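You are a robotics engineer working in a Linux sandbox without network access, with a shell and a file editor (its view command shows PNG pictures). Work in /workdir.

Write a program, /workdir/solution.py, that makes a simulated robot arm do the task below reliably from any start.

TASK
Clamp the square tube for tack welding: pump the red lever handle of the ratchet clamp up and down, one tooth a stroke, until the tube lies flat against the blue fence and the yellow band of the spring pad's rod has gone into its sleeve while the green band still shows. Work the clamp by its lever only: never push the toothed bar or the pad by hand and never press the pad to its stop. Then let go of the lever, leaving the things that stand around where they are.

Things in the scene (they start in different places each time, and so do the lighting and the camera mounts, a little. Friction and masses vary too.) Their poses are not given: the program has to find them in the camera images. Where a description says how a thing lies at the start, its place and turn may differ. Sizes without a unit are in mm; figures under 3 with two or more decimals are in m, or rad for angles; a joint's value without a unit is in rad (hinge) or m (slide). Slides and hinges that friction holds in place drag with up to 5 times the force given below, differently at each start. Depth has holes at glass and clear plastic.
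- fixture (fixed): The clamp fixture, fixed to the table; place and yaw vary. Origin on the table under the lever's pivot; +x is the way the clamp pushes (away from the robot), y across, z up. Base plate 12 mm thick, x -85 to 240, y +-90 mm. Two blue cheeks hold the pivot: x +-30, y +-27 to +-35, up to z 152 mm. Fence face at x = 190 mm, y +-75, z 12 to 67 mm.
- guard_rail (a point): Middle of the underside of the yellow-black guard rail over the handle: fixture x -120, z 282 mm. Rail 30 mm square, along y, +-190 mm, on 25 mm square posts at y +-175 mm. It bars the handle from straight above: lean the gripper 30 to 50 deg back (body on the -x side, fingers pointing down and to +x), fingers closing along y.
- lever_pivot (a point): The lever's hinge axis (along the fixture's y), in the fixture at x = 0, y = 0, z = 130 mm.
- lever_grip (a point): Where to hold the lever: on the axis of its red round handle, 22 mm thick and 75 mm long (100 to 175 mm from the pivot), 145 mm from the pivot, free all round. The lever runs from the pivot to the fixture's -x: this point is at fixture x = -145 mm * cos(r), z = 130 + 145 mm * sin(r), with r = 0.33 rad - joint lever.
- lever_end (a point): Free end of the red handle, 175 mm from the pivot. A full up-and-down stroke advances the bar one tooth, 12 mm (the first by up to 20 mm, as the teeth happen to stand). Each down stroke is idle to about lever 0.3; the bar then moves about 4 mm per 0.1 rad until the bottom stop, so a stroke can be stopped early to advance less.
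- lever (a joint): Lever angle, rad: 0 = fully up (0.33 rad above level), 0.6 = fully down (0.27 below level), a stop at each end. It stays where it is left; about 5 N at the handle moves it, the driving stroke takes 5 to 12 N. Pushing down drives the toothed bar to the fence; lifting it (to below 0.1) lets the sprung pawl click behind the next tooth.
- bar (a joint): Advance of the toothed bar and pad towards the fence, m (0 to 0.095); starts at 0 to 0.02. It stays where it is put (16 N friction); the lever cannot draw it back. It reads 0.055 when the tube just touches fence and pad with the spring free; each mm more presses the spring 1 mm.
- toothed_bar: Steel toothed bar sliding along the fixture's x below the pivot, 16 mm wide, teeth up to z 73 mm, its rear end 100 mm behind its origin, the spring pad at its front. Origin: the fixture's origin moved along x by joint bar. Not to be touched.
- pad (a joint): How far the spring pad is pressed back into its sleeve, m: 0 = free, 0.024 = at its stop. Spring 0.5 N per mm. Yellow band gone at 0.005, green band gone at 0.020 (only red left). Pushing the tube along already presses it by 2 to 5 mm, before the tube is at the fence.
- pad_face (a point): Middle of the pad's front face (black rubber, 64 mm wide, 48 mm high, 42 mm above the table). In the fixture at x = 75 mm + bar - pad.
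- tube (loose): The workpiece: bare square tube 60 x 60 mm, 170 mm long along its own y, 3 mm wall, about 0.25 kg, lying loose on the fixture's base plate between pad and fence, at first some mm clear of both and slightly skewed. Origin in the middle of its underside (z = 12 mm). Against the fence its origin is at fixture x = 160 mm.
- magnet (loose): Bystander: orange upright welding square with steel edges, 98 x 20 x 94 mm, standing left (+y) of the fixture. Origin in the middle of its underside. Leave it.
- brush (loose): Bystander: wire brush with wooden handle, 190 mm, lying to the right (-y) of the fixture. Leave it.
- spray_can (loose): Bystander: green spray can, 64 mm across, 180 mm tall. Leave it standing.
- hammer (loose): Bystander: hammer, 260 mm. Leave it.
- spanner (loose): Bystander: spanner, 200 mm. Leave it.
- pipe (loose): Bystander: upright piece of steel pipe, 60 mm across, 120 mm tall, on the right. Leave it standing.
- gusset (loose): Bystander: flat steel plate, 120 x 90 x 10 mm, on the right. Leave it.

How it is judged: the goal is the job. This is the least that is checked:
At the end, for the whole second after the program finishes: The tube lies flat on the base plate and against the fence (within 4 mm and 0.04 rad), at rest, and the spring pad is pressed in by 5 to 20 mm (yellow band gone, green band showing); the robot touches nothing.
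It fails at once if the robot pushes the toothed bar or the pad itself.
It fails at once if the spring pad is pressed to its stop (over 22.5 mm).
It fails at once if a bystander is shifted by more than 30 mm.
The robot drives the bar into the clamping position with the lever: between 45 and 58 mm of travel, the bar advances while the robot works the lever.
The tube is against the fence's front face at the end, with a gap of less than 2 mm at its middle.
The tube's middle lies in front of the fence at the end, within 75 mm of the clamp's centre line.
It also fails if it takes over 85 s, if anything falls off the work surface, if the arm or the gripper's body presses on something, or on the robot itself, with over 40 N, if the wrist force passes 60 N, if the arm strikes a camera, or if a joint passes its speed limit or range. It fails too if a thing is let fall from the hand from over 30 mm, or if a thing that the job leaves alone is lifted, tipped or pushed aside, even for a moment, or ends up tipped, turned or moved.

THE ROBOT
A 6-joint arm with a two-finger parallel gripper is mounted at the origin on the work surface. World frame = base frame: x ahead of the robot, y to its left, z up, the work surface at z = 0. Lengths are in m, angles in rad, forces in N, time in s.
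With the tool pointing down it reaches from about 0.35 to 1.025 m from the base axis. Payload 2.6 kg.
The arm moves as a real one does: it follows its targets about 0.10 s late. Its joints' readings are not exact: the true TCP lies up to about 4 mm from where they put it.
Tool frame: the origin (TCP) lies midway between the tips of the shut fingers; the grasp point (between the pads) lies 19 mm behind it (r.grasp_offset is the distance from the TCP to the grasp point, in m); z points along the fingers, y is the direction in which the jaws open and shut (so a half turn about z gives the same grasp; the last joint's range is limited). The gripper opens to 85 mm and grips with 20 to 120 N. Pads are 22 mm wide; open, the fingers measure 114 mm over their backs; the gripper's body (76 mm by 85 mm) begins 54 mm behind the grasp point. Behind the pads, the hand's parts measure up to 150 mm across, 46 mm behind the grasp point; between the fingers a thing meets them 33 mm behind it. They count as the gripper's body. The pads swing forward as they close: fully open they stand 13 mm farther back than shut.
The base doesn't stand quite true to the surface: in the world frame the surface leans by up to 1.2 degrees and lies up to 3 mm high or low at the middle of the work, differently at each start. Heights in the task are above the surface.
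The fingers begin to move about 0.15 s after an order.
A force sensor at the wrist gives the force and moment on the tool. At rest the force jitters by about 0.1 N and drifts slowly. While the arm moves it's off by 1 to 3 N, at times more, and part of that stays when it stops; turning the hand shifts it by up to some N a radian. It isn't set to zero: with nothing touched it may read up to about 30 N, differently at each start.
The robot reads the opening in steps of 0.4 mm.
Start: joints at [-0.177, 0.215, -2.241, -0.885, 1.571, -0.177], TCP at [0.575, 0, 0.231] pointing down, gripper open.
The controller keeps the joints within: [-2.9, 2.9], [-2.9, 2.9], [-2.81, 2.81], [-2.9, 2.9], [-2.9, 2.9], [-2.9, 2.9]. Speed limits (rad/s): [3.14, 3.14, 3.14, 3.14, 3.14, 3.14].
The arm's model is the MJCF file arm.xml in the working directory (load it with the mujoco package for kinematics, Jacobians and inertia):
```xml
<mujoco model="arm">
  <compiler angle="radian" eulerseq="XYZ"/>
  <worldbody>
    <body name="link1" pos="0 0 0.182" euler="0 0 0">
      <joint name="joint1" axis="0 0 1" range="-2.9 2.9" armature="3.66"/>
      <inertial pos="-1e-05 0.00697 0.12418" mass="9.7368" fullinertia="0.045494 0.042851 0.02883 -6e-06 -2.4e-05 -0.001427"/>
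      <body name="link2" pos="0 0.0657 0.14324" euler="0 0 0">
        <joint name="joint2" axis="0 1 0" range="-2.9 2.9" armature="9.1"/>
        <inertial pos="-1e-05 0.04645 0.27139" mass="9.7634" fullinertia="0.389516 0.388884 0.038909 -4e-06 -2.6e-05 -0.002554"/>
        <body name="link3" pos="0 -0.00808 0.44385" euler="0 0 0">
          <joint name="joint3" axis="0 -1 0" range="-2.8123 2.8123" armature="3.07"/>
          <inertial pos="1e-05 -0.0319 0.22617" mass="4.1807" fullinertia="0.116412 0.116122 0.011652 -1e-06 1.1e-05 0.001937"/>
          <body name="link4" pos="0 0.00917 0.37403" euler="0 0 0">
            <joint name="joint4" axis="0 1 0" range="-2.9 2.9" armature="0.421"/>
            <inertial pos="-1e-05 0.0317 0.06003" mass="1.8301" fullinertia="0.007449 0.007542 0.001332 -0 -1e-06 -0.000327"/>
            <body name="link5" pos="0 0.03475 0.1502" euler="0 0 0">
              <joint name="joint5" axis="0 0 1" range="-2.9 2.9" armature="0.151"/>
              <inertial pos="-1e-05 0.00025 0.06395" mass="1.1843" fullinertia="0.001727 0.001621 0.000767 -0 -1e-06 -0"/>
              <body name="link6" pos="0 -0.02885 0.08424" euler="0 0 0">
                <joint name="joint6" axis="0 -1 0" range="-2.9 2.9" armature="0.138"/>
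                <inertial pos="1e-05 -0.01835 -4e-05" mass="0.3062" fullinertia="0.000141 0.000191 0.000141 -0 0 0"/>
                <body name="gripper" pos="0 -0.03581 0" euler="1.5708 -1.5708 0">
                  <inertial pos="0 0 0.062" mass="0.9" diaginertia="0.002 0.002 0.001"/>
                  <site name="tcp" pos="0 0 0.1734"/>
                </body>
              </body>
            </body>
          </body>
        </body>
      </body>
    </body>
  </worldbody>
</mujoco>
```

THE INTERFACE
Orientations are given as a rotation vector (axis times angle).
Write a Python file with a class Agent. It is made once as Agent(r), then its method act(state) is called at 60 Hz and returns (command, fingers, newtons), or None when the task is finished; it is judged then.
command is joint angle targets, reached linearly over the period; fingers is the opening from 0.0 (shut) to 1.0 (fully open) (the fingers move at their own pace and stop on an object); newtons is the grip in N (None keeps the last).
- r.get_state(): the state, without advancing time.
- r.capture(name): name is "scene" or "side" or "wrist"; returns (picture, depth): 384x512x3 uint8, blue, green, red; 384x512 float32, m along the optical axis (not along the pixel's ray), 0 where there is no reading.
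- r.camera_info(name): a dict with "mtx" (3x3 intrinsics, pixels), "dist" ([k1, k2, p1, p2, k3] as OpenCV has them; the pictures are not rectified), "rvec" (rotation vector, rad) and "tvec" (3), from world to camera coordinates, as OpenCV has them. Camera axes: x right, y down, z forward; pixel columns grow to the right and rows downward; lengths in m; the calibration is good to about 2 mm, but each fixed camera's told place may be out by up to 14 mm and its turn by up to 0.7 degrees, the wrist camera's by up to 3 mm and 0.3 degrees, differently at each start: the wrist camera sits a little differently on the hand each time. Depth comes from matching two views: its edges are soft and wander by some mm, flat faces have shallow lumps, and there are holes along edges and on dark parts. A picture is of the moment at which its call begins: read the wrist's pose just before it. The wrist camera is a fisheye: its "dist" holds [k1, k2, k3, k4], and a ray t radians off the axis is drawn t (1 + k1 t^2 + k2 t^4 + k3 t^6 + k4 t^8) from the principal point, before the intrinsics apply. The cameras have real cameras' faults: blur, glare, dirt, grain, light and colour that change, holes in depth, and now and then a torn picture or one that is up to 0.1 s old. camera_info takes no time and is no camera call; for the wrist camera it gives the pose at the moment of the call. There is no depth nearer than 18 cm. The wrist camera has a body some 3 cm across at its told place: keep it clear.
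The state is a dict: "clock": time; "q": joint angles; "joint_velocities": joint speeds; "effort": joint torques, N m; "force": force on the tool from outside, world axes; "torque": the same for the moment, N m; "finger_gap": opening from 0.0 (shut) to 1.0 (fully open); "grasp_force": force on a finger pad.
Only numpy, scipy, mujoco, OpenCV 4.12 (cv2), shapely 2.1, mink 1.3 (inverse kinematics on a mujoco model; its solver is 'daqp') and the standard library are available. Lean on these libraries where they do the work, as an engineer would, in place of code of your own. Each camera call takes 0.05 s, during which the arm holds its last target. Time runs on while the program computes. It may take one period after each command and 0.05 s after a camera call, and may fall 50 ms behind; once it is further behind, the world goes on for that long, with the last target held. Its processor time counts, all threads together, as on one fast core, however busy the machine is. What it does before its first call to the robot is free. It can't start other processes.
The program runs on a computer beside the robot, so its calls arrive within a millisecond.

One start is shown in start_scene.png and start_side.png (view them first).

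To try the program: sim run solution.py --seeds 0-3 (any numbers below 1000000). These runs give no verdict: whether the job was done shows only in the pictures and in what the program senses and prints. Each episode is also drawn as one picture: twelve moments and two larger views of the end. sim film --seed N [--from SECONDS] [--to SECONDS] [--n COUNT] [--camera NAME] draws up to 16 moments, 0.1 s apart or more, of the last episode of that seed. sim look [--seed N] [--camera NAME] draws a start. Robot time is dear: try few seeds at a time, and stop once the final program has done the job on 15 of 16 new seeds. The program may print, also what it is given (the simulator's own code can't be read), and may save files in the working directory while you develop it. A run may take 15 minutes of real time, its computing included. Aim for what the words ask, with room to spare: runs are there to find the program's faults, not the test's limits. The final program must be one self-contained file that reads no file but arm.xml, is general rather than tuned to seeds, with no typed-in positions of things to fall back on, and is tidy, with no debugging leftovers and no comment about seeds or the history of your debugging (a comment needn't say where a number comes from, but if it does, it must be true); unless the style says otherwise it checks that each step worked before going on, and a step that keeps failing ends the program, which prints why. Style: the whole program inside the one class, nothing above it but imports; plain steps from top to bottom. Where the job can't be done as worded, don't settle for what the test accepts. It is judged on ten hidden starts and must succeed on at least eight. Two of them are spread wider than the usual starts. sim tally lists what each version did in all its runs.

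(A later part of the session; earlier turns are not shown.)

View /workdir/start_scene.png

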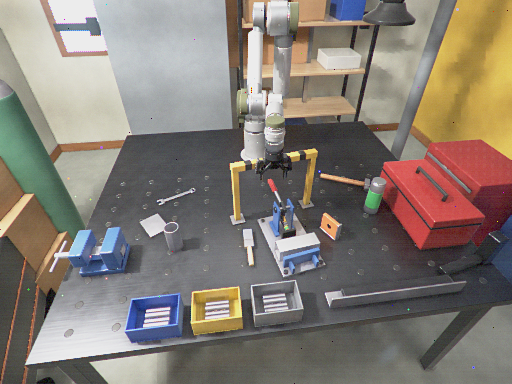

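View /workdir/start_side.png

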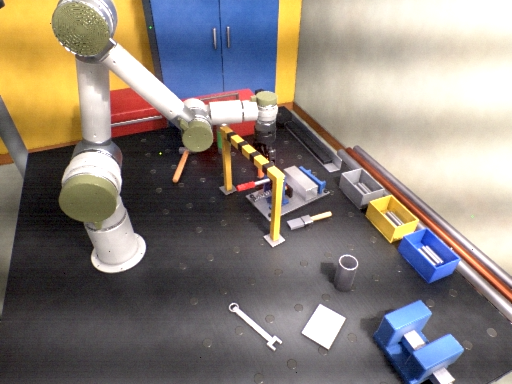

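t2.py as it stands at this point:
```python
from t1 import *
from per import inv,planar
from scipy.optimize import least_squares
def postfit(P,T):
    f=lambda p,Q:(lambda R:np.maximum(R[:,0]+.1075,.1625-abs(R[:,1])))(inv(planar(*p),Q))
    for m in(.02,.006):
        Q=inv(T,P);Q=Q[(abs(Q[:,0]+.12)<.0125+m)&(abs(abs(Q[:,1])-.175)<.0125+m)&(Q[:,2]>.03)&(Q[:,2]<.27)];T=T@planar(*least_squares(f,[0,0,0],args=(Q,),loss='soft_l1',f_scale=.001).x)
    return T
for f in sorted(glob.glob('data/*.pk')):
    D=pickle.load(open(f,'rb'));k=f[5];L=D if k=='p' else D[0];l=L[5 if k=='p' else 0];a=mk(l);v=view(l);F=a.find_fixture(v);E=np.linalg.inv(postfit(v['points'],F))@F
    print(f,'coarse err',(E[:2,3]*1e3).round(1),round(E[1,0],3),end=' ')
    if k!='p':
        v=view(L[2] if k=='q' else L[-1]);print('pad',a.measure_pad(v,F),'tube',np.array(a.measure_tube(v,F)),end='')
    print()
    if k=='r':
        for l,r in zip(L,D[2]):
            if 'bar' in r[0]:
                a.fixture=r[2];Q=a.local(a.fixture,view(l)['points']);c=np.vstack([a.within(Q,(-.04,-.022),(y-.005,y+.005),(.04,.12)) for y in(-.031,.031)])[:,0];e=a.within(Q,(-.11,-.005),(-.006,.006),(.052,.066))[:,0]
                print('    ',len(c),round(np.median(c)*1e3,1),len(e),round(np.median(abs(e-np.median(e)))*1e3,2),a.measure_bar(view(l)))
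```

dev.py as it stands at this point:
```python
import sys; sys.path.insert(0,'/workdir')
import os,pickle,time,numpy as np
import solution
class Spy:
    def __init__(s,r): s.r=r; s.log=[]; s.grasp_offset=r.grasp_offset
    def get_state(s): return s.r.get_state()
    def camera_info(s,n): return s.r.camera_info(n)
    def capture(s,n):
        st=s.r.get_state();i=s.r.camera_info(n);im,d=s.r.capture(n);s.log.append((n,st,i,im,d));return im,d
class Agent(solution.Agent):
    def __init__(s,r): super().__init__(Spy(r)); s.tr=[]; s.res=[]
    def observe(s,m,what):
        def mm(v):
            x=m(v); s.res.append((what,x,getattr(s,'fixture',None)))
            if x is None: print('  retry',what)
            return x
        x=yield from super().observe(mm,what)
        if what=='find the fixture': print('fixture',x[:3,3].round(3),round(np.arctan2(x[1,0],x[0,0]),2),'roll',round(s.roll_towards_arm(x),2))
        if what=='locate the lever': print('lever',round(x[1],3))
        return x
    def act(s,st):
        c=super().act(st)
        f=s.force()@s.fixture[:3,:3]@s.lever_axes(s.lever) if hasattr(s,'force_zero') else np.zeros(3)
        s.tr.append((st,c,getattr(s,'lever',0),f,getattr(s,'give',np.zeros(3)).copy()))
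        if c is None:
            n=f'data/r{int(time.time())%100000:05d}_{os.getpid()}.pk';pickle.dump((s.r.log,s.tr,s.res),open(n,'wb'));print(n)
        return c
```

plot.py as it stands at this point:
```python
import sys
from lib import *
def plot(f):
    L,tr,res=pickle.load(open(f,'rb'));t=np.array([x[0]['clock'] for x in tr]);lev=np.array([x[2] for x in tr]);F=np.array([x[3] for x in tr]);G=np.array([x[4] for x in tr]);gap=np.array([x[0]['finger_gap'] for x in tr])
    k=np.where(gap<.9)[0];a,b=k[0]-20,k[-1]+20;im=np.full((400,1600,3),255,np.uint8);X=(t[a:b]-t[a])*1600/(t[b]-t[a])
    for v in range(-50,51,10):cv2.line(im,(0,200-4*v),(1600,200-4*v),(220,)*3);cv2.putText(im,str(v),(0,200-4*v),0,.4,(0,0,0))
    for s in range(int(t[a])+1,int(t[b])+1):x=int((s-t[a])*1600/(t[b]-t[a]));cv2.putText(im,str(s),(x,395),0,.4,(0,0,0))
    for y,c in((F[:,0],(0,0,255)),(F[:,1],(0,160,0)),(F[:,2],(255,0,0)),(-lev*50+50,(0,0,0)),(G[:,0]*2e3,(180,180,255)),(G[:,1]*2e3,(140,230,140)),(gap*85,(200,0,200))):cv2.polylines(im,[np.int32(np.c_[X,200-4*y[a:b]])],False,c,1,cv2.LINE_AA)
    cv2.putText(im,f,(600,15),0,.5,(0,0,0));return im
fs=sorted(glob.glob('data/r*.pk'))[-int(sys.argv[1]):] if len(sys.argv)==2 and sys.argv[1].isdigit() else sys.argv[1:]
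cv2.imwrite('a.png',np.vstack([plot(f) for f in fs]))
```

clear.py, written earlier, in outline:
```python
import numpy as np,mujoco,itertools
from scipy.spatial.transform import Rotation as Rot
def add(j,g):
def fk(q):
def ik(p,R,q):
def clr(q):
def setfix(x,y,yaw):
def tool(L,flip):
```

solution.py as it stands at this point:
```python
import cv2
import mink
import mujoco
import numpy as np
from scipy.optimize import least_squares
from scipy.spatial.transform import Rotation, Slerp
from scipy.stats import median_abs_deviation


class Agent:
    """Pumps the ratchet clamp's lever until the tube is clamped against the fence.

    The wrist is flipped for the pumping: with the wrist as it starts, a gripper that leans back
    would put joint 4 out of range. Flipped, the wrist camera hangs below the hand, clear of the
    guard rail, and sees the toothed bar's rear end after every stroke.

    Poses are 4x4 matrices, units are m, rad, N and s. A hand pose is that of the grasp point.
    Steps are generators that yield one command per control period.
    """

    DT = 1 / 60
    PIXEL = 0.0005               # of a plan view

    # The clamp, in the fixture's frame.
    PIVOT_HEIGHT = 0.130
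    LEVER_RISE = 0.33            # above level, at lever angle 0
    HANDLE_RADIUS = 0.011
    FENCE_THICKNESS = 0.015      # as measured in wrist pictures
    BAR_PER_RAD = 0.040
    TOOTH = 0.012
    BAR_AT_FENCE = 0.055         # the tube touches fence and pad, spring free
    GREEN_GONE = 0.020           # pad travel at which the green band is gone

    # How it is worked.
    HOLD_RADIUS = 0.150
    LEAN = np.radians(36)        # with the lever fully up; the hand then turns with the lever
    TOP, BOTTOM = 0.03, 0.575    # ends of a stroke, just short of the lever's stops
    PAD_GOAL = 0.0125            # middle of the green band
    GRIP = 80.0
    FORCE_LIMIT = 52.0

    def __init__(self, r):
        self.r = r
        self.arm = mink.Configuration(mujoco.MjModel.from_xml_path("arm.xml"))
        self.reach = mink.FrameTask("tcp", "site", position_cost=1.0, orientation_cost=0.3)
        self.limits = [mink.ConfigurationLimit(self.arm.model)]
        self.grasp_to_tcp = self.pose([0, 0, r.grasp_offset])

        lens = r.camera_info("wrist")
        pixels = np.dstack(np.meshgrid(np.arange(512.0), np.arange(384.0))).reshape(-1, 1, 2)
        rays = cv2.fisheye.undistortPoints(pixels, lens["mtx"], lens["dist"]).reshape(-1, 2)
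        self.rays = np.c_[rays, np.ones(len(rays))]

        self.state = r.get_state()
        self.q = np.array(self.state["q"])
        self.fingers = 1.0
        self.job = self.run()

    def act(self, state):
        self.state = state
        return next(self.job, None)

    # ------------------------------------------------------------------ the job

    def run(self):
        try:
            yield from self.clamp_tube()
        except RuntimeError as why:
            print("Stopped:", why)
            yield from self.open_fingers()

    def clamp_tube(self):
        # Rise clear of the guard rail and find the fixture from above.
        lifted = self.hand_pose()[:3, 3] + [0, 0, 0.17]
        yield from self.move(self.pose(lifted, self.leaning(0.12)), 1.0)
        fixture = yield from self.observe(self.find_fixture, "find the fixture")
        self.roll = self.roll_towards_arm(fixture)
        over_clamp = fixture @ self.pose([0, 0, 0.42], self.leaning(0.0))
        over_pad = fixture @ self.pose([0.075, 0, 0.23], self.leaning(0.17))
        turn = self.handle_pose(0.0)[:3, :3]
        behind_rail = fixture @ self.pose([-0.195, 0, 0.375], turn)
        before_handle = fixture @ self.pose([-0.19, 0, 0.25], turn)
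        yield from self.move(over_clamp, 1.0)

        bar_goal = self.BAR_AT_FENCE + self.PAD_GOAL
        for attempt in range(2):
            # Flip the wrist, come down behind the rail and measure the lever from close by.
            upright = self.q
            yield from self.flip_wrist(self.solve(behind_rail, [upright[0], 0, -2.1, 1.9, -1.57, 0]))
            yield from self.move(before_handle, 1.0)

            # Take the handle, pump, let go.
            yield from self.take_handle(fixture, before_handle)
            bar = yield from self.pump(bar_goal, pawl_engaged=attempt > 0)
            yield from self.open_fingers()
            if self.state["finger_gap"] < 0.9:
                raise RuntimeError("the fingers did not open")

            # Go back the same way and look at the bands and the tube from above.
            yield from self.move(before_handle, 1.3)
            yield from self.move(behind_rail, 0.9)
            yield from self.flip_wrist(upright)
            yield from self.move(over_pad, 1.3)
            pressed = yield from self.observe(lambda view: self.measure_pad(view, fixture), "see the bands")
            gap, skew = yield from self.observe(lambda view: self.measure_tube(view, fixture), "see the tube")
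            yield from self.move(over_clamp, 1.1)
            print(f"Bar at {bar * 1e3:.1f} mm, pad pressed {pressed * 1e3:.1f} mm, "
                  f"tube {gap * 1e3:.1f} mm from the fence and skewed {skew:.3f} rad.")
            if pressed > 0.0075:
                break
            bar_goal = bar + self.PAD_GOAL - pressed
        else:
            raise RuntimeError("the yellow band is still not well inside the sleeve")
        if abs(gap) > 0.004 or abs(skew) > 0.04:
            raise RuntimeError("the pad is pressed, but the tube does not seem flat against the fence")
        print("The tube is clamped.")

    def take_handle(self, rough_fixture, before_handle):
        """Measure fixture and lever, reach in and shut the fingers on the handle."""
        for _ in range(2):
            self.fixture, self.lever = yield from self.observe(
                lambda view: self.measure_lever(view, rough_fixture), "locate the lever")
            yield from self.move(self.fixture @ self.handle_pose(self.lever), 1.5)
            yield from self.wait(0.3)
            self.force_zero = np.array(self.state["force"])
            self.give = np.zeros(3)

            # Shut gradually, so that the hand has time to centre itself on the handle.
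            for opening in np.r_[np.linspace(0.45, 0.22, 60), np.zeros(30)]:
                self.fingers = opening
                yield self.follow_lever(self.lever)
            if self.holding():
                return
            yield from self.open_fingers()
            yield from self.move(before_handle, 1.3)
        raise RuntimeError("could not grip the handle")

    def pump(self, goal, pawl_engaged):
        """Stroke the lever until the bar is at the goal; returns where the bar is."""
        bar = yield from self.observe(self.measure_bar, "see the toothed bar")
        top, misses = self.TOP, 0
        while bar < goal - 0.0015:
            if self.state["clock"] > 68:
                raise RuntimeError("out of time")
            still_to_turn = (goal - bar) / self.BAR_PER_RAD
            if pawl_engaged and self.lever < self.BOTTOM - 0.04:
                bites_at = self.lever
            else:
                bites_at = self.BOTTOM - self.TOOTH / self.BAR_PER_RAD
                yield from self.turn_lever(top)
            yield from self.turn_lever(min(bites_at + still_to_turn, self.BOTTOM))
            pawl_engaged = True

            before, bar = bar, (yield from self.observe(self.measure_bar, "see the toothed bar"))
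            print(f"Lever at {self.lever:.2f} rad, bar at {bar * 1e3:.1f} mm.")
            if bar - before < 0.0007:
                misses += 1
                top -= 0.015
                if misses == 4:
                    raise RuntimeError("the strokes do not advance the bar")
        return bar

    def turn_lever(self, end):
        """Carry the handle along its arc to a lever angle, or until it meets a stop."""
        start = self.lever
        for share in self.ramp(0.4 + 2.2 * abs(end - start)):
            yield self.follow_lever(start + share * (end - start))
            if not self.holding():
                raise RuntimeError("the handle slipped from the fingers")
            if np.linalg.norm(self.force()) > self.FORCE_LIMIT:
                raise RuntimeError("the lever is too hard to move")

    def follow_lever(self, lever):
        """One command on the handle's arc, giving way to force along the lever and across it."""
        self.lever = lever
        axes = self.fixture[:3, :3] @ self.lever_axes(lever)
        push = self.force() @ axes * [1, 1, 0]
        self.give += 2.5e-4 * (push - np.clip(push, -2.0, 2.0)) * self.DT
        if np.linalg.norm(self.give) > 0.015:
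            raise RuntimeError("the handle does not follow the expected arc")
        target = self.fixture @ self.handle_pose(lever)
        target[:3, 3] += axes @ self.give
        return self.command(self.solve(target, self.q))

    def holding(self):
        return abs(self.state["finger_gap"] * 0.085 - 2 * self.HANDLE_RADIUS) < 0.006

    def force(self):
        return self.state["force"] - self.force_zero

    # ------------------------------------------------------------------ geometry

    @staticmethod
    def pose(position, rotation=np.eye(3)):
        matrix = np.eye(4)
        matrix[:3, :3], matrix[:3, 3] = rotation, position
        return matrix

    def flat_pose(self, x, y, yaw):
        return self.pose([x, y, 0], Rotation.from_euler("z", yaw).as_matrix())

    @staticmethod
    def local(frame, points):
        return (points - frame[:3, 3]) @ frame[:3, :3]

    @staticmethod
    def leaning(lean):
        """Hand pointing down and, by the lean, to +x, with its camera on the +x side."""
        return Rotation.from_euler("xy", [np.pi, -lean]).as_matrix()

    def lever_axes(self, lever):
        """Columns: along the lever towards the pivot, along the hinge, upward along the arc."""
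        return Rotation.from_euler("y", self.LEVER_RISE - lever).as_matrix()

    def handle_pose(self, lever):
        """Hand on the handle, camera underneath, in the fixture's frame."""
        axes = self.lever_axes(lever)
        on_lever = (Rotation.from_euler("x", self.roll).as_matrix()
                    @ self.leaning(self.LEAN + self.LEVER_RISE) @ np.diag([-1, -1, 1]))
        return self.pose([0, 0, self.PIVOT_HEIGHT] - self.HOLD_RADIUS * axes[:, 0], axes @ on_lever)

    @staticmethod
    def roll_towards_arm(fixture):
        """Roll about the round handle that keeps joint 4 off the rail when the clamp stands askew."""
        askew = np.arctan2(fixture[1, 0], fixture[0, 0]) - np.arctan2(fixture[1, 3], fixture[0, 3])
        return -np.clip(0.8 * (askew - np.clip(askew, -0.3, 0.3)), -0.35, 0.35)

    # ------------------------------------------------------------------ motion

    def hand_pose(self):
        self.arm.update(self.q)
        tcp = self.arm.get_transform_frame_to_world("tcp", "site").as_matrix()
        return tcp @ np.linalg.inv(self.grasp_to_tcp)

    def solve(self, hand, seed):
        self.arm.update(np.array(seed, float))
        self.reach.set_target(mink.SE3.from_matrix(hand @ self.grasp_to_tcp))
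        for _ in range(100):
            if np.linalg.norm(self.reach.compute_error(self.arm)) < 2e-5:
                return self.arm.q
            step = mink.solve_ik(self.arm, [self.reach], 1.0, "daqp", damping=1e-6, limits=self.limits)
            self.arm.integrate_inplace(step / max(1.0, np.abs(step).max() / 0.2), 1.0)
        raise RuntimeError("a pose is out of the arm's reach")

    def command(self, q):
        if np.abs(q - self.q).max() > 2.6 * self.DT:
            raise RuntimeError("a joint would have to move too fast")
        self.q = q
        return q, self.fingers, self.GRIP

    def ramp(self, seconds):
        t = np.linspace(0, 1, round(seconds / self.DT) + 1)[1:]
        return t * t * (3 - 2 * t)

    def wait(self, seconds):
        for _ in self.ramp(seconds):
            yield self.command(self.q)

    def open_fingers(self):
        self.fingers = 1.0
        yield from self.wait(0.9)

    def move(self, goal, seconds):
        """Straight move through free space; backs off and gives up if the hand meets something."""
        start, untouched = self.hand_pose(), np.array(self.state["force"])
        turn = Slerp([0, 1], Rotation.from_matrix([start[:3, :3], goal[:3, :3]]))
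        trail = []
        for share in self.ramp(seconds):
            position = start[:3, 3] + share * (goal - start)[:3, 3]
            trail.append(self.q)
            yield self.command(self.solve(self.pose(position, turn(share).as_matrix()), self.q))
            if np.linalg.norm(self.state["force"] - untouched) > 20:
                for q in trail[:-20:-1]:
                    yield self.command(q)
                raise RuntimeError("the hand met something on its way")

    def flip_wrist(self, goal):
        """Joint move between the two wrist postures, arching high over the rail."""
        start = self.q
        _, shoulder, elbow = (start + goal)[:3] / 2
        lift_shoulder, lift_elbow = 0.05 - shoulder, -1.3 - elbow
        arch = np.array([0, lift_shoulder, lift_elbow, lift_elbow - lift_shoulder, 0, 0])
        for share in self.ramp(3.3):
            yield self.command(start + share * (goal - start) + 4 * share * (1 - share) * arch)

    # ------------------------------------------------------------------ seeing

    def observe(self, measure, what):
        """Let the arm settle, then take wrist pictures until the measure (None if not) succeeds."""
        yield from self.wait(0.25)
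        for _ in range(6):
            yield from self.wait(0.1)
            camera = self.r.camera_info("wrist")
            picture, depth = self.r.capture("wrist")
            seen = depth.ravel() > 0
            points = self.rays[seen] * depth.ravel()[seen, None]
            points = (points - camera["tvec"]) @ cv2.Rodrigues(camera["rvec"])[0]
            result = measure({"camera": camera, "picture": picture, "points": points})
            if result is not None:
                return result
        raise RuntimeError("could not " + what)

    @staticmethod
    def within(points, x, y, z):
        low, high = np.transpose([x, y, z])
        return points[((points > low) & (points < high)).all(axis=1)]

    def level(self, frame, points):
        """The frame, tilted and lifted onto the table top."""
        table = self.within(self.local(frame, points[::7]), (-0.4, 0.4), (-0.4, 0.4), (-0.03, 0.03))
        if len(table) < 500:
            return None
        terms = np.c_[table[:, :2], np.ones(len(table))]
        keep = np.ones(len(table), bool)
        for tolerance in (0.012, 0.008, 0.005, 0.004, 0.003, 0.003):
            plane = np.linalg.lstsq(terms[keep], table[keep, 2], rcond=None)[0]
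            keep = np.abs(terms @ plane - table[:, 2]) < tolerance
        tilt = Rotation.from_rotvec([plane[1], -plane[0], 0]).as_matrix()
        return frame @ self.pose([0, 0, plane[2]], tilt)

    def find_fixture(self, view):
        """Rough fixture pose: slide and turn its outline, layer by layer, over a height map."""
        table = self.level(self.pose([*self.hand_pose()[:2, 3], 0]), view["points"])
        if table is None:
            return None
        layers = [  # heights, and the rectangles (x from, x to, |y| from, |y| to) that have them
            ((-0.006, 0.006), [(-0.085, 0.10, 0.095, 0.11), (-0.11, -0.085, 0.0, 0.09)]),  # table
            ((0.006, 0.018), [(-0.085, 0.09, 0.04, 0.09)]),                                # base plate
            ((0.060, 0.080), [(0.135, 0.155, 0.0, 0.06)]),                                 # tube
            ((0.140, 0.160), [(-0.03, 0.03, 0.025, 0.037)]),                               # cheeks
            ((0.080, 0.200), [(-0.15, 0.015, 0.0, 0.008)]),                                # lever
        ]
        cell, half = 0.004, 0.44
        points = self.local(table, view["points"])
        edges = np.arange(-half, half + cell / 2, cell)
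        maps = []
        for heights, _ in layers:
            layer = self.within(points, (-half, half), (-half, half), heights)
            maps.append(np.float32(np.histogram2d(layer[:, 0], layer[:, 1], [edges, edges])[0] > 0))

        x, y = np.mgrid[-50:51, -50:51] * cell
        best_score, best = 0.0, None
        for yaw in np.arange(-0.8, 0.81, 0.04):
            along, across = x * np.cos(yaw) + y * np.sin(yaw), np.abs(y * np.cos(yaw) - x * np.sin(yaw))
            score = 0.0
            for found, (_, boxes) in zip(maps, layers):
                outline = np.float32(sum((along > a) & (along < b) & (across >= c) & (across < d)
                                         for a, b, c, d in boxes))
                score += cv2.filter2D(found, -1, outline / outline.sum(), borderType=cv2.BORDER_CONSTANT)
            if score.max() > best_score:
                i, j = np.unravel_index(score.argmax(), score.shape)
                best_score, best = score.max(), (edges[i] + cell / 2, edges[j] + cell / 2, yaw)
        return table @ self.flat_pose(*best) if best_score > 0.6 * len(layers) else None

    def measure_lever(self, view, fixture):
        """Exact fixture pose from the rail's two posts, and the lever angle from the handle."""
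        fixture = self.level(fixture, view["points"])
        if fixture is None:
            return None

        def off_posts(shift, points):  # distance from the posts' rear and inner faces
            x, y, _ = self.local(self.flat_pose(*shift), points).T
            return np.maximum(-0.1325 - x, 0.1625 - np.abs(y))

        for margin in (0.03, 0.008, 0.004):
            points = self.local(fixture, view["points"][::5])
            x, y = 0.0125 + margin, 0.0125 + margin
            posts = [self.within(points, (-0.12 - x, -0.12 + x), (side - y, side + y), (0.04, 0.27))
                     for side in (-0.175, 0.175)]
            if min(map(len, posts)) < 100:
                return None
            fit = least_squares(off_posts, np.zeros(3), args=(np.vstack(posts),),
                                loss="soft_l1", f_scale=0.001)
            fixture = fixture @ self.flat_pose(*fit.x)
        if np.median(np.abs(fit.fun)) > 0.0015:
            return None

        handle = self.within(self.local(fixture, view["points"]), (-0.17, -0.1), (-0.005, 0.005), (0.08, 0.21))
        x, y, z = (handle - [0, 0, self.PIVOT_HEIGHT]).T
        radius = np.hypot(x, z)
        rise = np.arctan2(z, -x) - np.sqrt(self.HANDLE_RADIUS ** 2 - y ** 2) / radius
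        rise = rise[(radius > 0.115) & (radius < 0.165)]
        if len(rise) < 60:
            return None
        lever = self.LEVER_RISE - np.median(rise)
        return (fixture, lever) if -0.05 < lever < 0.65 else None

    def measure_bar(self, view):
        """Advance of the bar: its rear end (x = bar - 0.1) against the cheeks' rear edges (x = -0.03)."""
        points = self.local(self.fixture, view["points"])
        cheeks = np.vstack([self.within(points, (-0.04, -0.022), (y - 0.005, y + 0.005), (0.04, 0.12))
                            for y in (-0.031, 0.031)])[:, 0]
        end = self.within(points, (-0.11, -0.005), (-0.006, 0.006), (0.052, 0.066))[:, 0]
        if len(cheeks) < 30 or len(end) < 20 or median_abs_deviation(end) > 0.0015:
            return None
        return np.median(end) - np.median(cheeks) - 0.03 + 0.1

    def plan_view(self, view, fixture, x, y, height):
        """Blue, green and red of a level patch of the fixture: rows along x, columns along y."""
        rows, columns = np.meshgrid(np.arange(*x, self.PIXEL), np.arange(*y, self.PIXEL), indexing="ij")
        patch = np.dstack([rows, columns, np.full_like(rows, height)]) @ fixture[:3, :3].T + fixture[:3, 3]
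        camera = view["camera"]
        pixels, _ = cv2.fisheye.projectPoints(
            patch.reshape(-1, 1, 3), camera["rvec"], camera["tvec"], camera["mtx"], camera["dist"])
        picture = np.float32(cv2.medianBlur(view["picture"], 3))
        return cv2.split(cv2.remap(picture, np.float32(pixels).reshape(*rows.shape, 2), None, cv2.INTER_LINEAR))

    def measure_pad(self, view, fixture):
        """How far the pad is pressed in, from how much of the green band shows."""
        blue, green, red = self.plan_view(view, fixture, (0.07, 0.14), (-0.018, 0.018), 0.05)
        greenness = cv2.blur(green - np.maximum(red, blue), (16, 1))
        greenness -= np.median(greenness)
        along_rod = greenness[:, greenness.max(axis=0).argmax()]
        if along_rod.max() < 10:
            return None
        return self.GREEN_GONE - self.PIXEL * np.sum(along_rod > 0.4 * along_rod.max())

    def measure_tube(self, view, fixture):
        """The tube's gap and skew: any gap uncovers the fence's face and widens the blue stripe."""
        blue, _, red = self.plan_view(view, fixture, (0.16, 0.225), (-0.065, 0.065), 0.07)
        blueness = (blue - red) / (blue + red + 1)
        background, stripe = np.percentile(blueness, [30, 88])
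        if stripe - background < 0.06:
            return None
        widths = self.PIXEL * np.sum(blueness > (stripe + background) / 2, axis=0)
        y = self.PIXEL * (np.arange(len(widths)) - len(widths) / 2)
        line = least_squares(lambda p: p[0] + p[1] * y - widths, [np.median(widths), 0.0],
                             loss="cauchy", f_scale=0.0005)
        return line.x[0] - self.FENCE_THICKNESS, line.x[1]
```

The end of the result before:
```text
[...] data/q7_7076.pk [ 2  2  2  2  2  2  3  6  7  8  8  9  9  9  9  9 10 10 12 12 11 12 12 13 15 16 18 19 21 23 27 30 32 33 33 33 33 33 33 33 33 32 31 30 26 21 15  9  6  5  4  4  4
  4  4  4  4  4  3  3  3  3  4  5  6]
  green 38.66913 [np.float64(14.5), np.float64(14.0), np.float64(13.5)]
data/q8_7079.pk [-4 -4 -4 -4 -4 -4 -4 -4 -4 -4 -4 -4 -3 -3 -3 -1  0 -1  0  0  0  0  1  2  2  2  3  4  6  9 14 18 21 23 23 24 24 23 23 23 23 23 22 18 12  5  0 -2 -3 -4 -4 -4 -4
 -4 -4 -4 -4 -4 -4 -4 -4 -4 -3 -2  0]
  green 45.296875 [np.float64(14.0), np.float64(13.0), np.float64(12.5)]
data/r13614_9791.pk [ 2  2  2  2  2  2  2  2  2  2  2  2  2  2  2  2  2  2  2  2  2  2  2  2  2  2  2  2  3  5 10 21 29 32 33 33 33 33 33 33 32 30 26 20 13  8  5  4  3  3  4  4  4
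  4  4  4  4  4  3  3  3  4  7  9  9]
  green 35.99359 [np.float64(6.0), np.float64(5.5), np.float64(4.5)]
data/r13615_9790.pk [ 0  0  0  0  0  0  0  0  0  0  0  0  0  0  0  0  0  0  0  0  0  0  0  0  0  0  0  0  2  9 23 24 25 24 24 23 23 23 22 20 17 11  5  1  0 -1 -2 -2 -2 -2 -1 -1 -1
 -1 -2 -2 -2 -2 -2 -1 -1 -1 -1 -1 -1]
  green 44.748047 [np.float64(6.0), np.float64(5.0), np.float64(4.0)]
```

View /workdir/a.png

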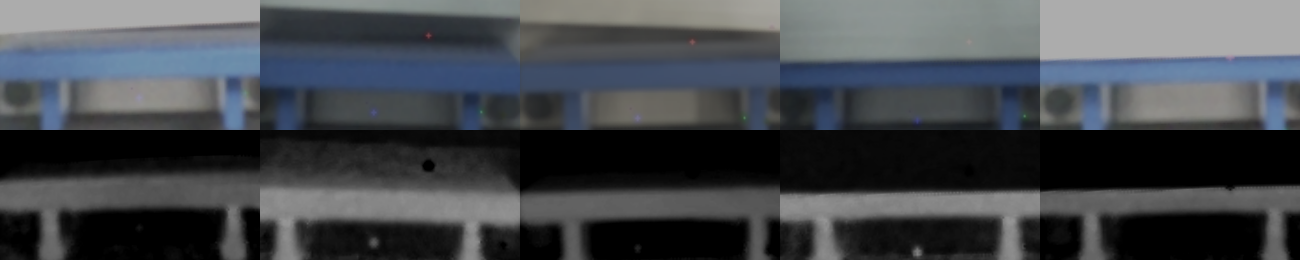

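```bash
cd /workdir; python - <<'E'
s=open('solution.py').read()
def rep(a,b):
    global s
    assert s.count(a)==1,a
    s=s.replace(a,b)
s=s[:s.index('    def plan_view')]+'''    def measure_pad(self, view, fixture):
        """How far the pad is pressed in, from how much of the green band shows."""
        step = 0.0005
        x, y = np.mgrid[0.04:0.14:step, -0.018:0.018:step]
        rod_top = np.dstack([x, y, np.full_like(x, 0.05)]) @ fixture[:3, :3].T + fixture[:3, 3]
        camera = view["camera"]
        pixels, _ = cv2.fisheye.projectPoints(
            rod_top.reshape(-1, 1, 3), camera["rvec"], camera["tvec"], camera["mtx"], camera["dist"])
        picture = np.float32(cv2.medianBlur(view["picture"], 3))
        patch = cv2.remap(picture, np.float32(pixels).reshape(*x.shape, 2), None, cv2.INTER_LINEAR)
        blue, green, red = cv2.split(patch)
        greenness = cv2.blur(green - np.maximum(red, blue), (16, 1))
        greenness -= np.median(greenness)
        along_rod = greenness[:, greenness.max(axis=0).argmax()]
        if along_rod.max() < 10:
            return None
        return self.GREEN_GONE - step * np.sum(along_rod > 0.3 * along_rod.max())

    def measure_tube(self, view, fixture):
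        """The tube's gap and skew, from the span between its rear face and the fence's far edge."""
        points = self.local(fixture, view["points"])
        gaps = []
        for side in (-0.055, 0.055):
            edges = []
            for x, z in (((0.08, 0.15), (0.0, 0.04)), ((0.18, 0.225), (0.06, 0.08))):  # plate, fence top
                strips = [self.within(points, x, (y, y + 0.003), z) for y in side + np.arange(-5, 5) * 0.003]
                ends = [strip[:, 0].max() for strip in strips if len(strip) > 5]
                if len(ends) < 4:
                    return None
                edges.append(np.percentile(ends, 70))
            gaps.append(edges[1] - edges[0] - self.TUBE_WIDTH - self.FENCE_THICKNESS)
        return np.mean(gaps), (gaps[1] - gaps[0]) / 0.11
'''
rep("    PIXEL = 0.0005               # of a plan view\n","")
rep("    BAR_PER_RAD =","    TUBE_WIDTH = 0.060\n    BAR_PER_RAD =")
rep('''        points = self.local(fixture, view["points"])
        gaps = []''','''        points = self.within(self.local(fixture, view["points"]), (0.08, 0.225), (-0.07, 0.07), (0.0, 0.08))
        gaps = []''')
a=s.index('    def pump(');b=s.index('    def follow_lever')
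s=s[:a]+'''    def pump(self, goal, pawl_engaged):
        """Stroke the lever until the bar is at the goal; returns where the bar is."""
        pushed_to = self.lever if pawl_engaged else self.BOTTOM
        top, misses = self.TOP, 0
        bar = yield from self.read_bar()
        while bar < goal - 0.0015:
            if self.state["clock"] > 68:
                raise RuntimeError("out of time")

            # Take the next tooth if this one is used up, and push no further than the goal needs.
            bites_at = pushed_to
            if pushed_to > self.BOTTOM - 0.02:
                yield from self.turn_lever(top)
                bites_at -= self.TOOTH / self.BAR_PER_RAD
            pushed_to = min(bites_at + (goal - bar) / self.BAR_PER_RAD, self.BOTTOM)
            yield from self.turn_lever(pushed_to)

            before, bar = bar, (yield from self.read_bar())
            print(f"Lever pushed to {pushed_to:.2f} rad, bar at {bar * 1e3:.1f} mm.")
            if bar - before < 0.0007:
                misses += 1
                top -= 0.01
                if misses == 4:
                    raise RuntimeError("the strokes do not advance the bar")
        return bar

    def read_bar(self):
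        """Where the bar is. If it does not show, lift the lever, less than a tooth, for another view."""
        for _ in range(2):
            try:
                return (yield from self.observe(self.measure_bar, "see the toothed bar"))
            except RuntimeError:
                yield from self.turn_lever(max(self.lever - 0.14, self.TOP))
        return (yield from self.observe(self.measure_bar, "see the toothed bar"))

    def turn_lever(self, end):
        """Carry the handle along its arc to a lever angle."""
        start = self.lever
        for share in self.ramp(0.5 + 2.6 * abs(end - start)):
            yield self.follow_lever(start + share * (end - start))
            if not self.holding():
                raise RuntimeError("the handle slipped from the fingers")
            if np.linalg.norm(self.force()) > self.FORCE_LIMIT:
                raise RuntimeError("the lever is too hard to move")

'''+s[b:]
rep("    TOP, BOTTOM = 0.03, 0.575 ","    TOP, BOTTOM = 0.03, 0.575 ")
open('solution.py','w').write(s)
E
python t2.py | grep pad; sim run dev.py --seeds 2-5; python plot.py 4
```

View /workdir/a.png

```text
data/q6_7078.pk coarse err [3.4 0.1] -0.017 pad 0.006 tube [0.0142 0.0391]
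data/q7_7076.pk coarse err [-1.  1.] 0.03 pad 0.0055 tube [ 0.0306 -0.0252]
data/q8_7079.pk coarse err [-1. -1.] -0.021 pad 0.006500000000000001 tube [ 0.0204 -0.0752]
data/r13614_9791.pk coarse err [ 0.6 -0.1] -0.014 pad 0.014 tube [0.001 0.007]
data/r13615_9790.pk coarse err [ 1.9 -0.3] -0.017 pad 0.0145 tube [0.0017 0.0017]
seed 2: ran (42.04 s, 0.34 s of it while the program computed)
  peaks (forces smoothed over 0.04 s; joint_speed as a share of its limit): {'wrist_N': 16.51, 'joint_speed': 0.47}
  printed:
    fixture [ 0.629 -0.021  0.001] -0.28 roll -0.0
    lever 0.239
    Lever pushed to 0.57 rad, bar at 24.3 mm.
    Lever pushed to 0.57 rad, bar at 36.0 mm.
    Lever pushed to 0.57 rad, bar at 48.1 mm.
    Lever pushed to 0.57 rad, bar at 60.1 mm.
    Lever pushed to 0.46 rad, bar at 69.0 mm.
    Bar at 69.0 mm, pad pressed 13.5 mm, tube 1.0 mm from the fence and skewed 0.005 rad.
    The tube is clamped.
    data/r13851_12144.pk
seed 3: ran (41.83 s, 0.6 s of it while the program computed)
  peaks (forces smoothed over 0.04 s; joint_speed as a share of its limit): {'wrist_N': 18.82, 'joint_speed': 0.49}
  printed:
    fixture [0.601 0.051 0.003] 0.08 roll -0.0
    lever 0.061
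    Lever pushed to 0.57 rad, bar at 24.0 mm.
    Lever pushed to 0.57 rad, bar at 36.2 mm.
    Lever pushed to 0.57 rad, bar at 48.1 mm.
    Lever pushed to 0.57 rad, bar at 60.1 mm.
    Lever pushed to 0.46 rad, bar at 68.4 mm.
    Bar at 68.4 mm, pad pressed 13.5 mm, tube 1.2 mm from the fence and skewed 0.001 rad.
    The tube is clamped.
    data/r13848_12143.pk
seed 4: ran (42.48 s, 0.4 s of it while the program computed)
  peaks (forces smoothed over 0.04 s; joint_speed as a share of its limit): {'wrist_N': 18.01, 'joint_speed': 0.46}
  printed:
    fixture [0.605 0.063 0.003] -0.04 roll -0.0
    lever 0.385
    Lever pushed to 0.57 rad, bar at 24.2 mm.
    Lever pushed to 0.57 rad, bar at 36.2 mm.
    Lever pushed to 0.57 rad, bar at 48.0 mm.
    Lever pushed to 0.57 rad, bar at 59.9 mm.
    Lever pushed to 0.46 rad, bar at 68.6 mm.
    Bar at 68.6 mm, pad pressed 14.0 mm, tube 0.5 mm from the fence and skewed -0.015 rad.
    The tube is clamped.
    data/r13847_12145.pk
seed 5: ran (41.95 s, 0.37 s of it while the program computed)
  peaks (forces smoothed over 0.04 s; joint_speed as a share of its limit): {'wrist_N': 16.68, 'joint_speed': 0.46}
  printed:
    fixture [0.609 0.031 0.004] -0.16 roll -0.0
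    lever 0.205
    Lever pushed to 0.57 rad, bar at 24.4 mm.
    Lever pushed to 0.57 rad, bar at 36.4 mm.
    Lever pushed to 0.57 rad, bar at 48.3 mm.
    Lever pushed to 0.57 rad, bar at 60.3 mm.
    Lever pushed to 0.46 rad, bar at 68.4 mm.
    Bar at 68.4 mm, pad pressed 13.5 mm, tube 0.3 mm from the fence and skewed 0.023 rad.
    The tube is clamped.
    data/r13849_12146.pk
seed 2 drawn, picture: /workdir/pics/film_15_2.png
seed 3 drawn, picture: /workdir/pics/film_15_3.png
seed 4 drawn, picture: /workdir/pics/film_15_4.png
seed 5 drawn, picture: /workdir/pics/film_15_5.png
4 run
```

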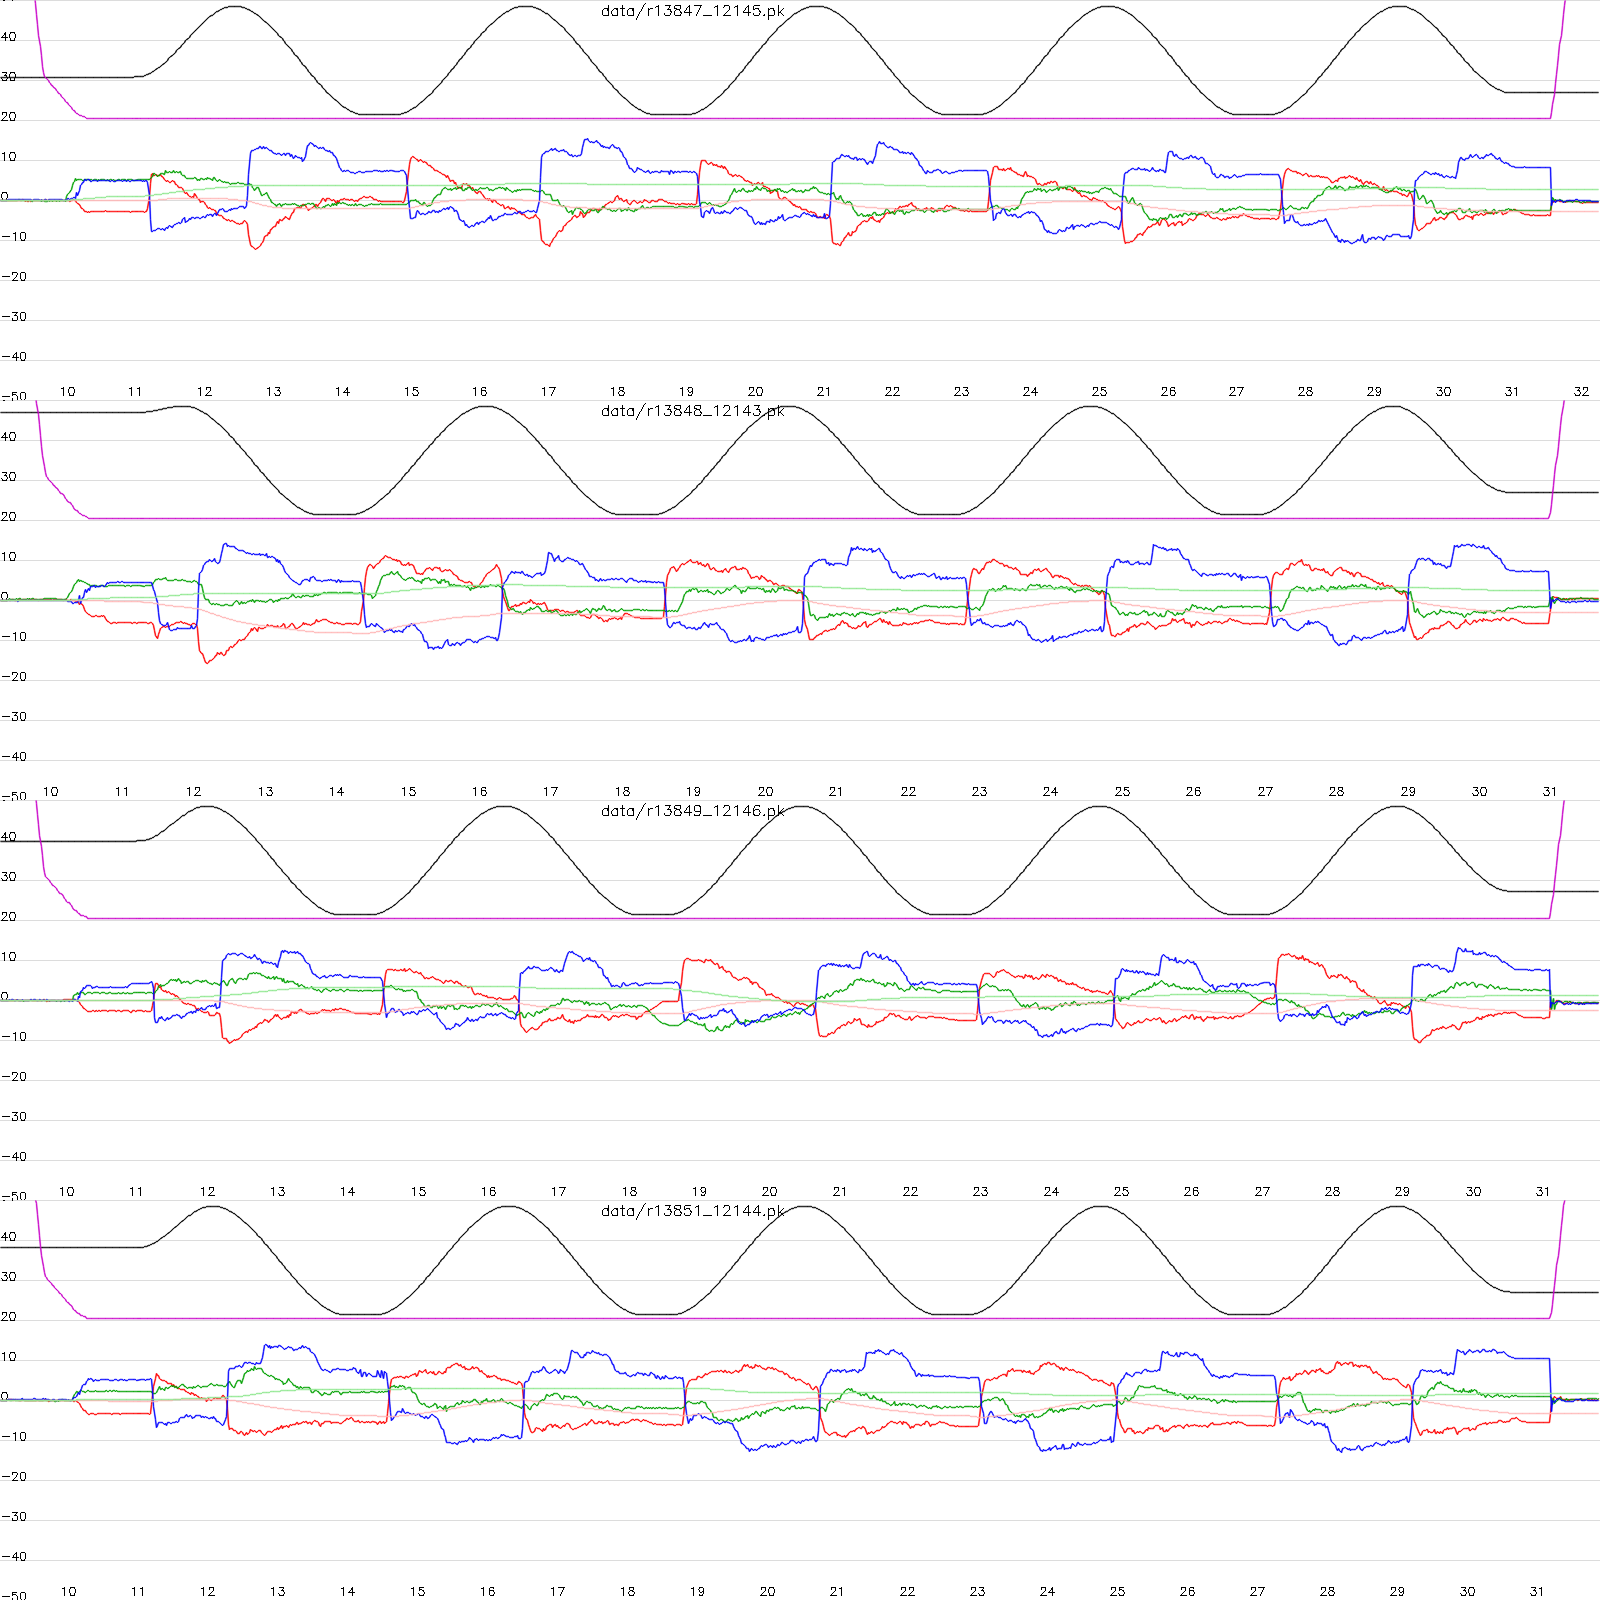

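```bash
cd /workdir; python - <<'E'
s=open('solution.py').read()
def rep(a,b):
    global s
    assert s.count(a)==1,a
    s=s.replace(a,b)
rep('''            pressed = yield from self.observe(lambda view: self.measure_pad(view, fixture), "see the bands")
            gap, skew = yield from self.observe(lambda view: self.measure_tube(view, fixture), "see the tube")
''','''            pressed, gap, skew = yield from self.inspect(fixture)
''')
rep('''    def turn_lever(''','''    def inspect(self, fixture):
        """Pad travel, the tube's gap and its skew: the median of three looks."""
        looks = []
        for _ in range(3):
            pressed = yield from self.observe(lambda view: self.measure_pad(view, fixture), "see the green band")
            tube = yield from self.observe(lambda view: self.measure_tube(view, fixture), "see the tube")
            looks.append([pressed, *tube])
        return np.median(looks, axis=0)

    def turn_lever(''')
# keep the two lever helpers together
a=s.index('    def inspect(');b=s.index('    def turn_lever(');blk=s[a:b];s=s[:a]+s[b:];a=s.index('    def read_bar(');s=s[:a]+blk+s[a:]
rep("> 68:","> 65:")
rep("            x, y = 0.0125 + margin, 0.0125 + margin\n","            half = 0.0125 + margin\n")
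rep("(-0.12 - x, -0.12 + x), (side - y, side + y), (0.04, 0.27))\n                     for side in","(-0.12 - half, -0.12 + half), (y - half, y + half), (0.04, 0.27))\n                     for y in")
open('solution.py','w').write(s)
E
cat > sweep.py <<'E'
import clear,solution,pickle,glob,itertools,numpy as np,io,contextlib
l=pickle.load(open(glob.glob('data/p0*')[0],'rb'))[2]
class R:
    grasp_offset=.0187
    def camera_info(s,n):return l[2]
    def get_state(s):return l[1]
class A(solution.Agent):
    def observe(s,m,what):
        yield from ()
        if 'fixture' in what:return s.F
        if 'lever' in what:return s.F,s.l0
        if 'bar' in what:s.b+=.0135;return s.b
        return .013 if 'green' in what else (0,0)
out=[]
for f in itertools.product((.55,.61,.67),(-.21,0,.21),(-.5,0,.5),(0.02,.5)):
    a=A(R());a.F=a.flat_pose(*f[:3]);a.l0=f[3];a.b=.027;clear.setfix(*f[:3]);st=dict(l[1]);Q=[];o=io.StringIO()
    with contextlib.redirect_stdout(o):
        while True:
            st['finger_gap']=max(a.fingers,.25);c=a.act(st)
            if c is None:break
            Q.append(c[0].copy())
    Q=np.array(Q);C=sorted((clear.clr(Q[i])[:2]+(i,) for i in range(60,len(Q),6)),key=lambda x:x[0])
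    print(f,o.getvalue().splitlines()[-1][:40],'v',(abs(np.diff(Q,axis=0)).max()*60).round(2),'q',abs(Q).max().round(2),C[0],C[2][0])
E
python sweep.py | sed 's/np.float64//g'
cat > fault.py <<'E'
import sys; sys.path.insert(0,'/workdir')
import dev
class Agent(dev.Agent):
    n=0
    def pump(s,goal,pawl_engaged):
        return (yield from super().pump(goal if pawl_engaged else .0565,pawl_engaged))
    def measure_bar(s,v):
        s.n+=1
        return None if 3<=s.n<=8 else super().measure_bar(v)
E
sim run fault.py --seeds 6
```

```text
(0.55, -0.21, -0.5, 0.02) The tube is clamped. v 1.47 q 2.37 (0.028, ('body', 'rail'), 432) 0.029
(0.55, -0.21, -0.5, 0.5) The tube is clamped. v 1.47 q 2.37 (0.032, ('body', 'rail'), 678) 0.033
(0.55, -0.21, 0, 0.02) The tube is clamped. v 1.67 q 2.57 (0.026, ('body', 'rail'), 432) 0.028
(0.55, -0.21, 0, 0.5) The tube is clamped. v 1.67 q 2.57 (0.031, ('body', 'rail'), 678) 0.031
(0.55, -0.21, 0.5, 0.02) The tube is clamped. v 1.73 q 2.81 (-0.112, ('body', 'rail'), 690) 0.02
(0.55, -0.21, 0.5, 0.5) The tube is clamped. v 1.73 q 2.81 (0.024, ('body', 'rail'), 678) 0.024
(0.55, 0, -0.5, 0.02) The tube is clamped. v 1.48 q 2.35 (0.023, ('body', 'rail'), 438) 0.024
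(0.55, 0, -0.5, 0.5) The tube is clamped. v 1.48 q 2.35 (0.028, ('body', 'rail'), 678) 0.028
(0.55, 0, 0, 0.02) The tube is clamped. v 1.55 q 2.48 (0.028, ('body', 'rail'), 432) 0.029
(0.55, 0, 0, 0.5) The tube is clamped. v 1.55 q 2.48 (0.03, ('j6', 'sh'), 1116) 0.032
(0.55, 0, 0.5, 0.02) The tube is clamped. v 1.7 q 2.72 (0.023, ('body', 'rail'), 438) 0.024
(0.55, 0, 0.5, 0.5) The tube is clamped. v 1.7 q 2.72 (0.028, ('body', 'rail'), 906) 0.029
(0.55, 0.21, -0.5, 0.02) The tube is clamped. v 1.53 q 2.53 (-0.07, ('body', 'rail'), 786) 0.018
(0.55, 0.21, -0.5, 0.5) The tube is clamped. v 1.53 q 2.53 (0.018, ('j4', 'rail'), 774) 0.018
(0.55, 0.21, 0, 0.02) The tube is clamped. v 1.48 q 2.35 (0.026, ('body', 'rail'), 432) 0.029
(0.55, 0.21, 0, 0.5) The tube is clamped. v 1.48 q 2.35 (0.031, ('body', 'rail'), 678) 0.031
(0.55, 0.21, 0.5, 0.02) The tube is clamped. v 1.6 q 2.38 (0.028, ('body', 'rail'), 432) 0.03
(0.55, 0.21, 0.5, 0.5) The tube is clamped. v 1.6 q 2.38 (0.032, ('body', 'rail'), 678) 0.033
(0.61, -0.21, -0.5, 0.02) The tube is clamped. v 1.46 q 2.36 (-0.053, ('f2', 'rail'), 1080) 0.028
(0.61, -0.21, -0.5, 0.5) The tube is clamped. v 1.46 q 2.36 (0.032, ('body', 'rail'), 678) 0.033
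(0.61, -0.21, 0, 0.02) The tube is clamped. v 1.64 q 2.5 (0.027, ('body', 'rail'), 432) 0.028
(0.61, -0.21, 0, 0.5) The tube is clamped. v 1.64 q 2.5 (0.032, ('body', 'rail'), 678) 0.032
(0.61, -0.21, 0.5, 0.02) The tube is clamped. v 1.72 q 2.77 (0.02, ('body', 'rail'), 438) 0.021
(0.61, -0.21, 0.5, 0.5) The tube is clamped. v 1.72 q 2.77 (0.024, ('j6', 'fore'), 312) 0.024
(0.61, 0, -0.5, 0.02) The tube is clamped. v 1.48 q 2.39 (0.023, ('body', 'rail'), 438) 0.024
(0.61, 0, -0.5, 0.5) The tube is clamped. v 1.48 q 2.39 (0.028, ('body', 'rail'), 678) 0.029
(0.61, 0, 0, 0.02) The tube is clamped. v 1.52 q 2.34 (0.028, ('body', 'rail'), 432) 0.029
(0.61, 0, 0, 0.5) The tube is clamped. v 1.52 q 2.34 (0.032, ('body', 'rail'), 678) 0.033
(0.61, 0, 0.5, 0.02) The tube is clamped. v 1.68 q 2.62 (-0.15, ('knuck', 'rail'), 948) 0.024
(0.61, 0, 0.5, 0.5) The tube is clamped. v 1.68 q 2.62 (-0.121, ('body', 'rail'), 576) 0.028
(0.61, 0.21, -0.5, 0.02) The tube is clamped. v 1.51 q 2.57 (-0.13, ('body', 'rail'), 318) 0.02
(0.61, 0.21, -0.5, 0.5) The tube is clamped. v 1.51 q 2.57 (-0.13, ('body', 'rail'), 318) 0.021
(0.61, 0.21, 0, 0.02) The tube is clamped. v 1.47 q 2.39 (0.027, ('body', 'rail'), 432) 0.028
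(0.61, 0.21, 0, 0.5) The tube is clamped. v 1.47 q 2.39 (0.032, ('body', 'rail'), 678) 0.032
(0.61, 0.21, 0.5, 0.02) The tube is clamped. v 1.59 q 2.42 (0.028, ('body', 'rail'), 432) 0.03
(0.61, 0.21, 0.5, 0.5) The tube is clamped. v 1.59 q 2.42 (0.032, ('body', 'rail'), 678) 0.033
(0.67, -0.21, -0.5, 0.02) The tube is clamped. v 1.44 q 2.42 (0.028, ('body', 'rail'), 432) 0.029
(0.67, -0.21, -0.5, 0.5) The tube is clamped. v 1.44 q 2.42 (0.032, ('body', 'rail'), 678) 0.033
(0.67, -0.21, 0, 0.02) The tube is clamped. v 1.62 q 2.55 (0.028, ('body', 'rail'), 432) 0.029
(0.67, -0.21, 0, 0.5) The tube is clamped. v 1.62 q 2.55 (0.032, ('body', 'rail'), 678) 0.033
(0.67, -0.21, 0.5, 0.02) The tube is clamped. v 1.7 q 2.8 (-0.024, ('body', 'rail'), 840) 0.015
(0.67, -0.21, 0.5, 0.5) The tube is clamped. v 1.7 q 2.8 (0.015, ('j6', 'fore'), 312) 0.015
(0.67, 0, -0.5, 0.02) The tube is clamped. v 1.47 q 2.46 (0.023, ('body', 'rail'), 438) 0.024
(0.67, 0, -0.5, 0.5) The tube is clamped. v 1.47 q 2.46 (0.028, ('body', 'rail'), 678) 0.028
(0.67, 0, 0, 0.02) The tube is clamped. v 1.51 q 2.39 (0.028, ('body', 'rail'), 432) 0.03
(0.67, 0, 0, 0.5) The tube is clamped. v 1.51 q 2.39 (0.033, ('body', 'rail'), 672) 0.033
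(0.67, 0, 0.5, 0.02) The tube is clamped. v 1.66 q 2.58 (0.023, ('body', 'rail'), 438) 0.024
(0.67, 0, 0.5, 0.5) The tube is clamped. v 1.66 q 2.58 (0.028, ('body', 'rail'), 678) 0.028
(0.67, 0.21, -0.5, 0.02) The tube is clamped. v 1.48 q 2.64 (-0.073, ('body', 'rail'), 660) 0.02
(0.67, 0.21, -0.5, 0.5) The tube is clamped. v 1.48 q 2.64 (-0.115, ('body', 'rail'), 822) 0.024
(0.67, 0.21, 0, 0.02) The tube is clamped. v 1.45 q 2.46 (0.028, ('body', 'rail'), 432) 0.029
(0.67, 0.21, 0, 0.5) The tube is clamped. v 1.45 q 2.46 (0.032, ('body', 'rail'), 678) 0.033
(0.67, 0.21, 0.5, 0.02) The tube is clamped. v 1.59 q 2.48 (0.028, ('body', 'rail'), 432) 0.029
(0.67, 0.21, 0.5, 0.5) The tube is clamped. v 1.59 q 2.48 (0.032, ('body', 'rail'), 678) 0.033
seed 6: ran (61.93 s, 0.59 s of it while the program computed)
  peaks (forces smoothed over 0.04 s; joint_speed as a share of its limit): {'wrist_N': 16.62, 'joint_speed': 0.49}
  printed:
    fixture [ 0.597 -0.049  0.006] -0.08 roll -0.0
    lever 0.312
    Lever pushed to 0.57 rad, bar at 36.2 mm.
      retry see the toothed bar
      retry see the toothed bar
      retry see the toothed bar
      retry see the toothed bar
      retry see the toothed bar
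      retry see the toothed bar
    Lever pushed to 0.57 rad, bar at 48.3 mm.
    Lever pushed to 0.48 rad, bar at 57.6 mm.
    Bar at 57.6 mm, pad pressed 3.5 mm, tube 0.7 mm from the fence and skewed -0.005 rad.
    lever 0.473
    Lever pushed to 0.57 rad, bar at 60.5 mm.
    Lever pushed to 0.43 rad, bar at 68.0 mm.
    Bar at 68.0 mm, pad pressed 12.5 mm, tube 0.6 mm from the fence and skewed -0.005 rad.
    The tube is clamped.
    data/r13993_16673.pk
seed 6 drawn, picture: /workdir/pics/film_16_6.png
1 run
```

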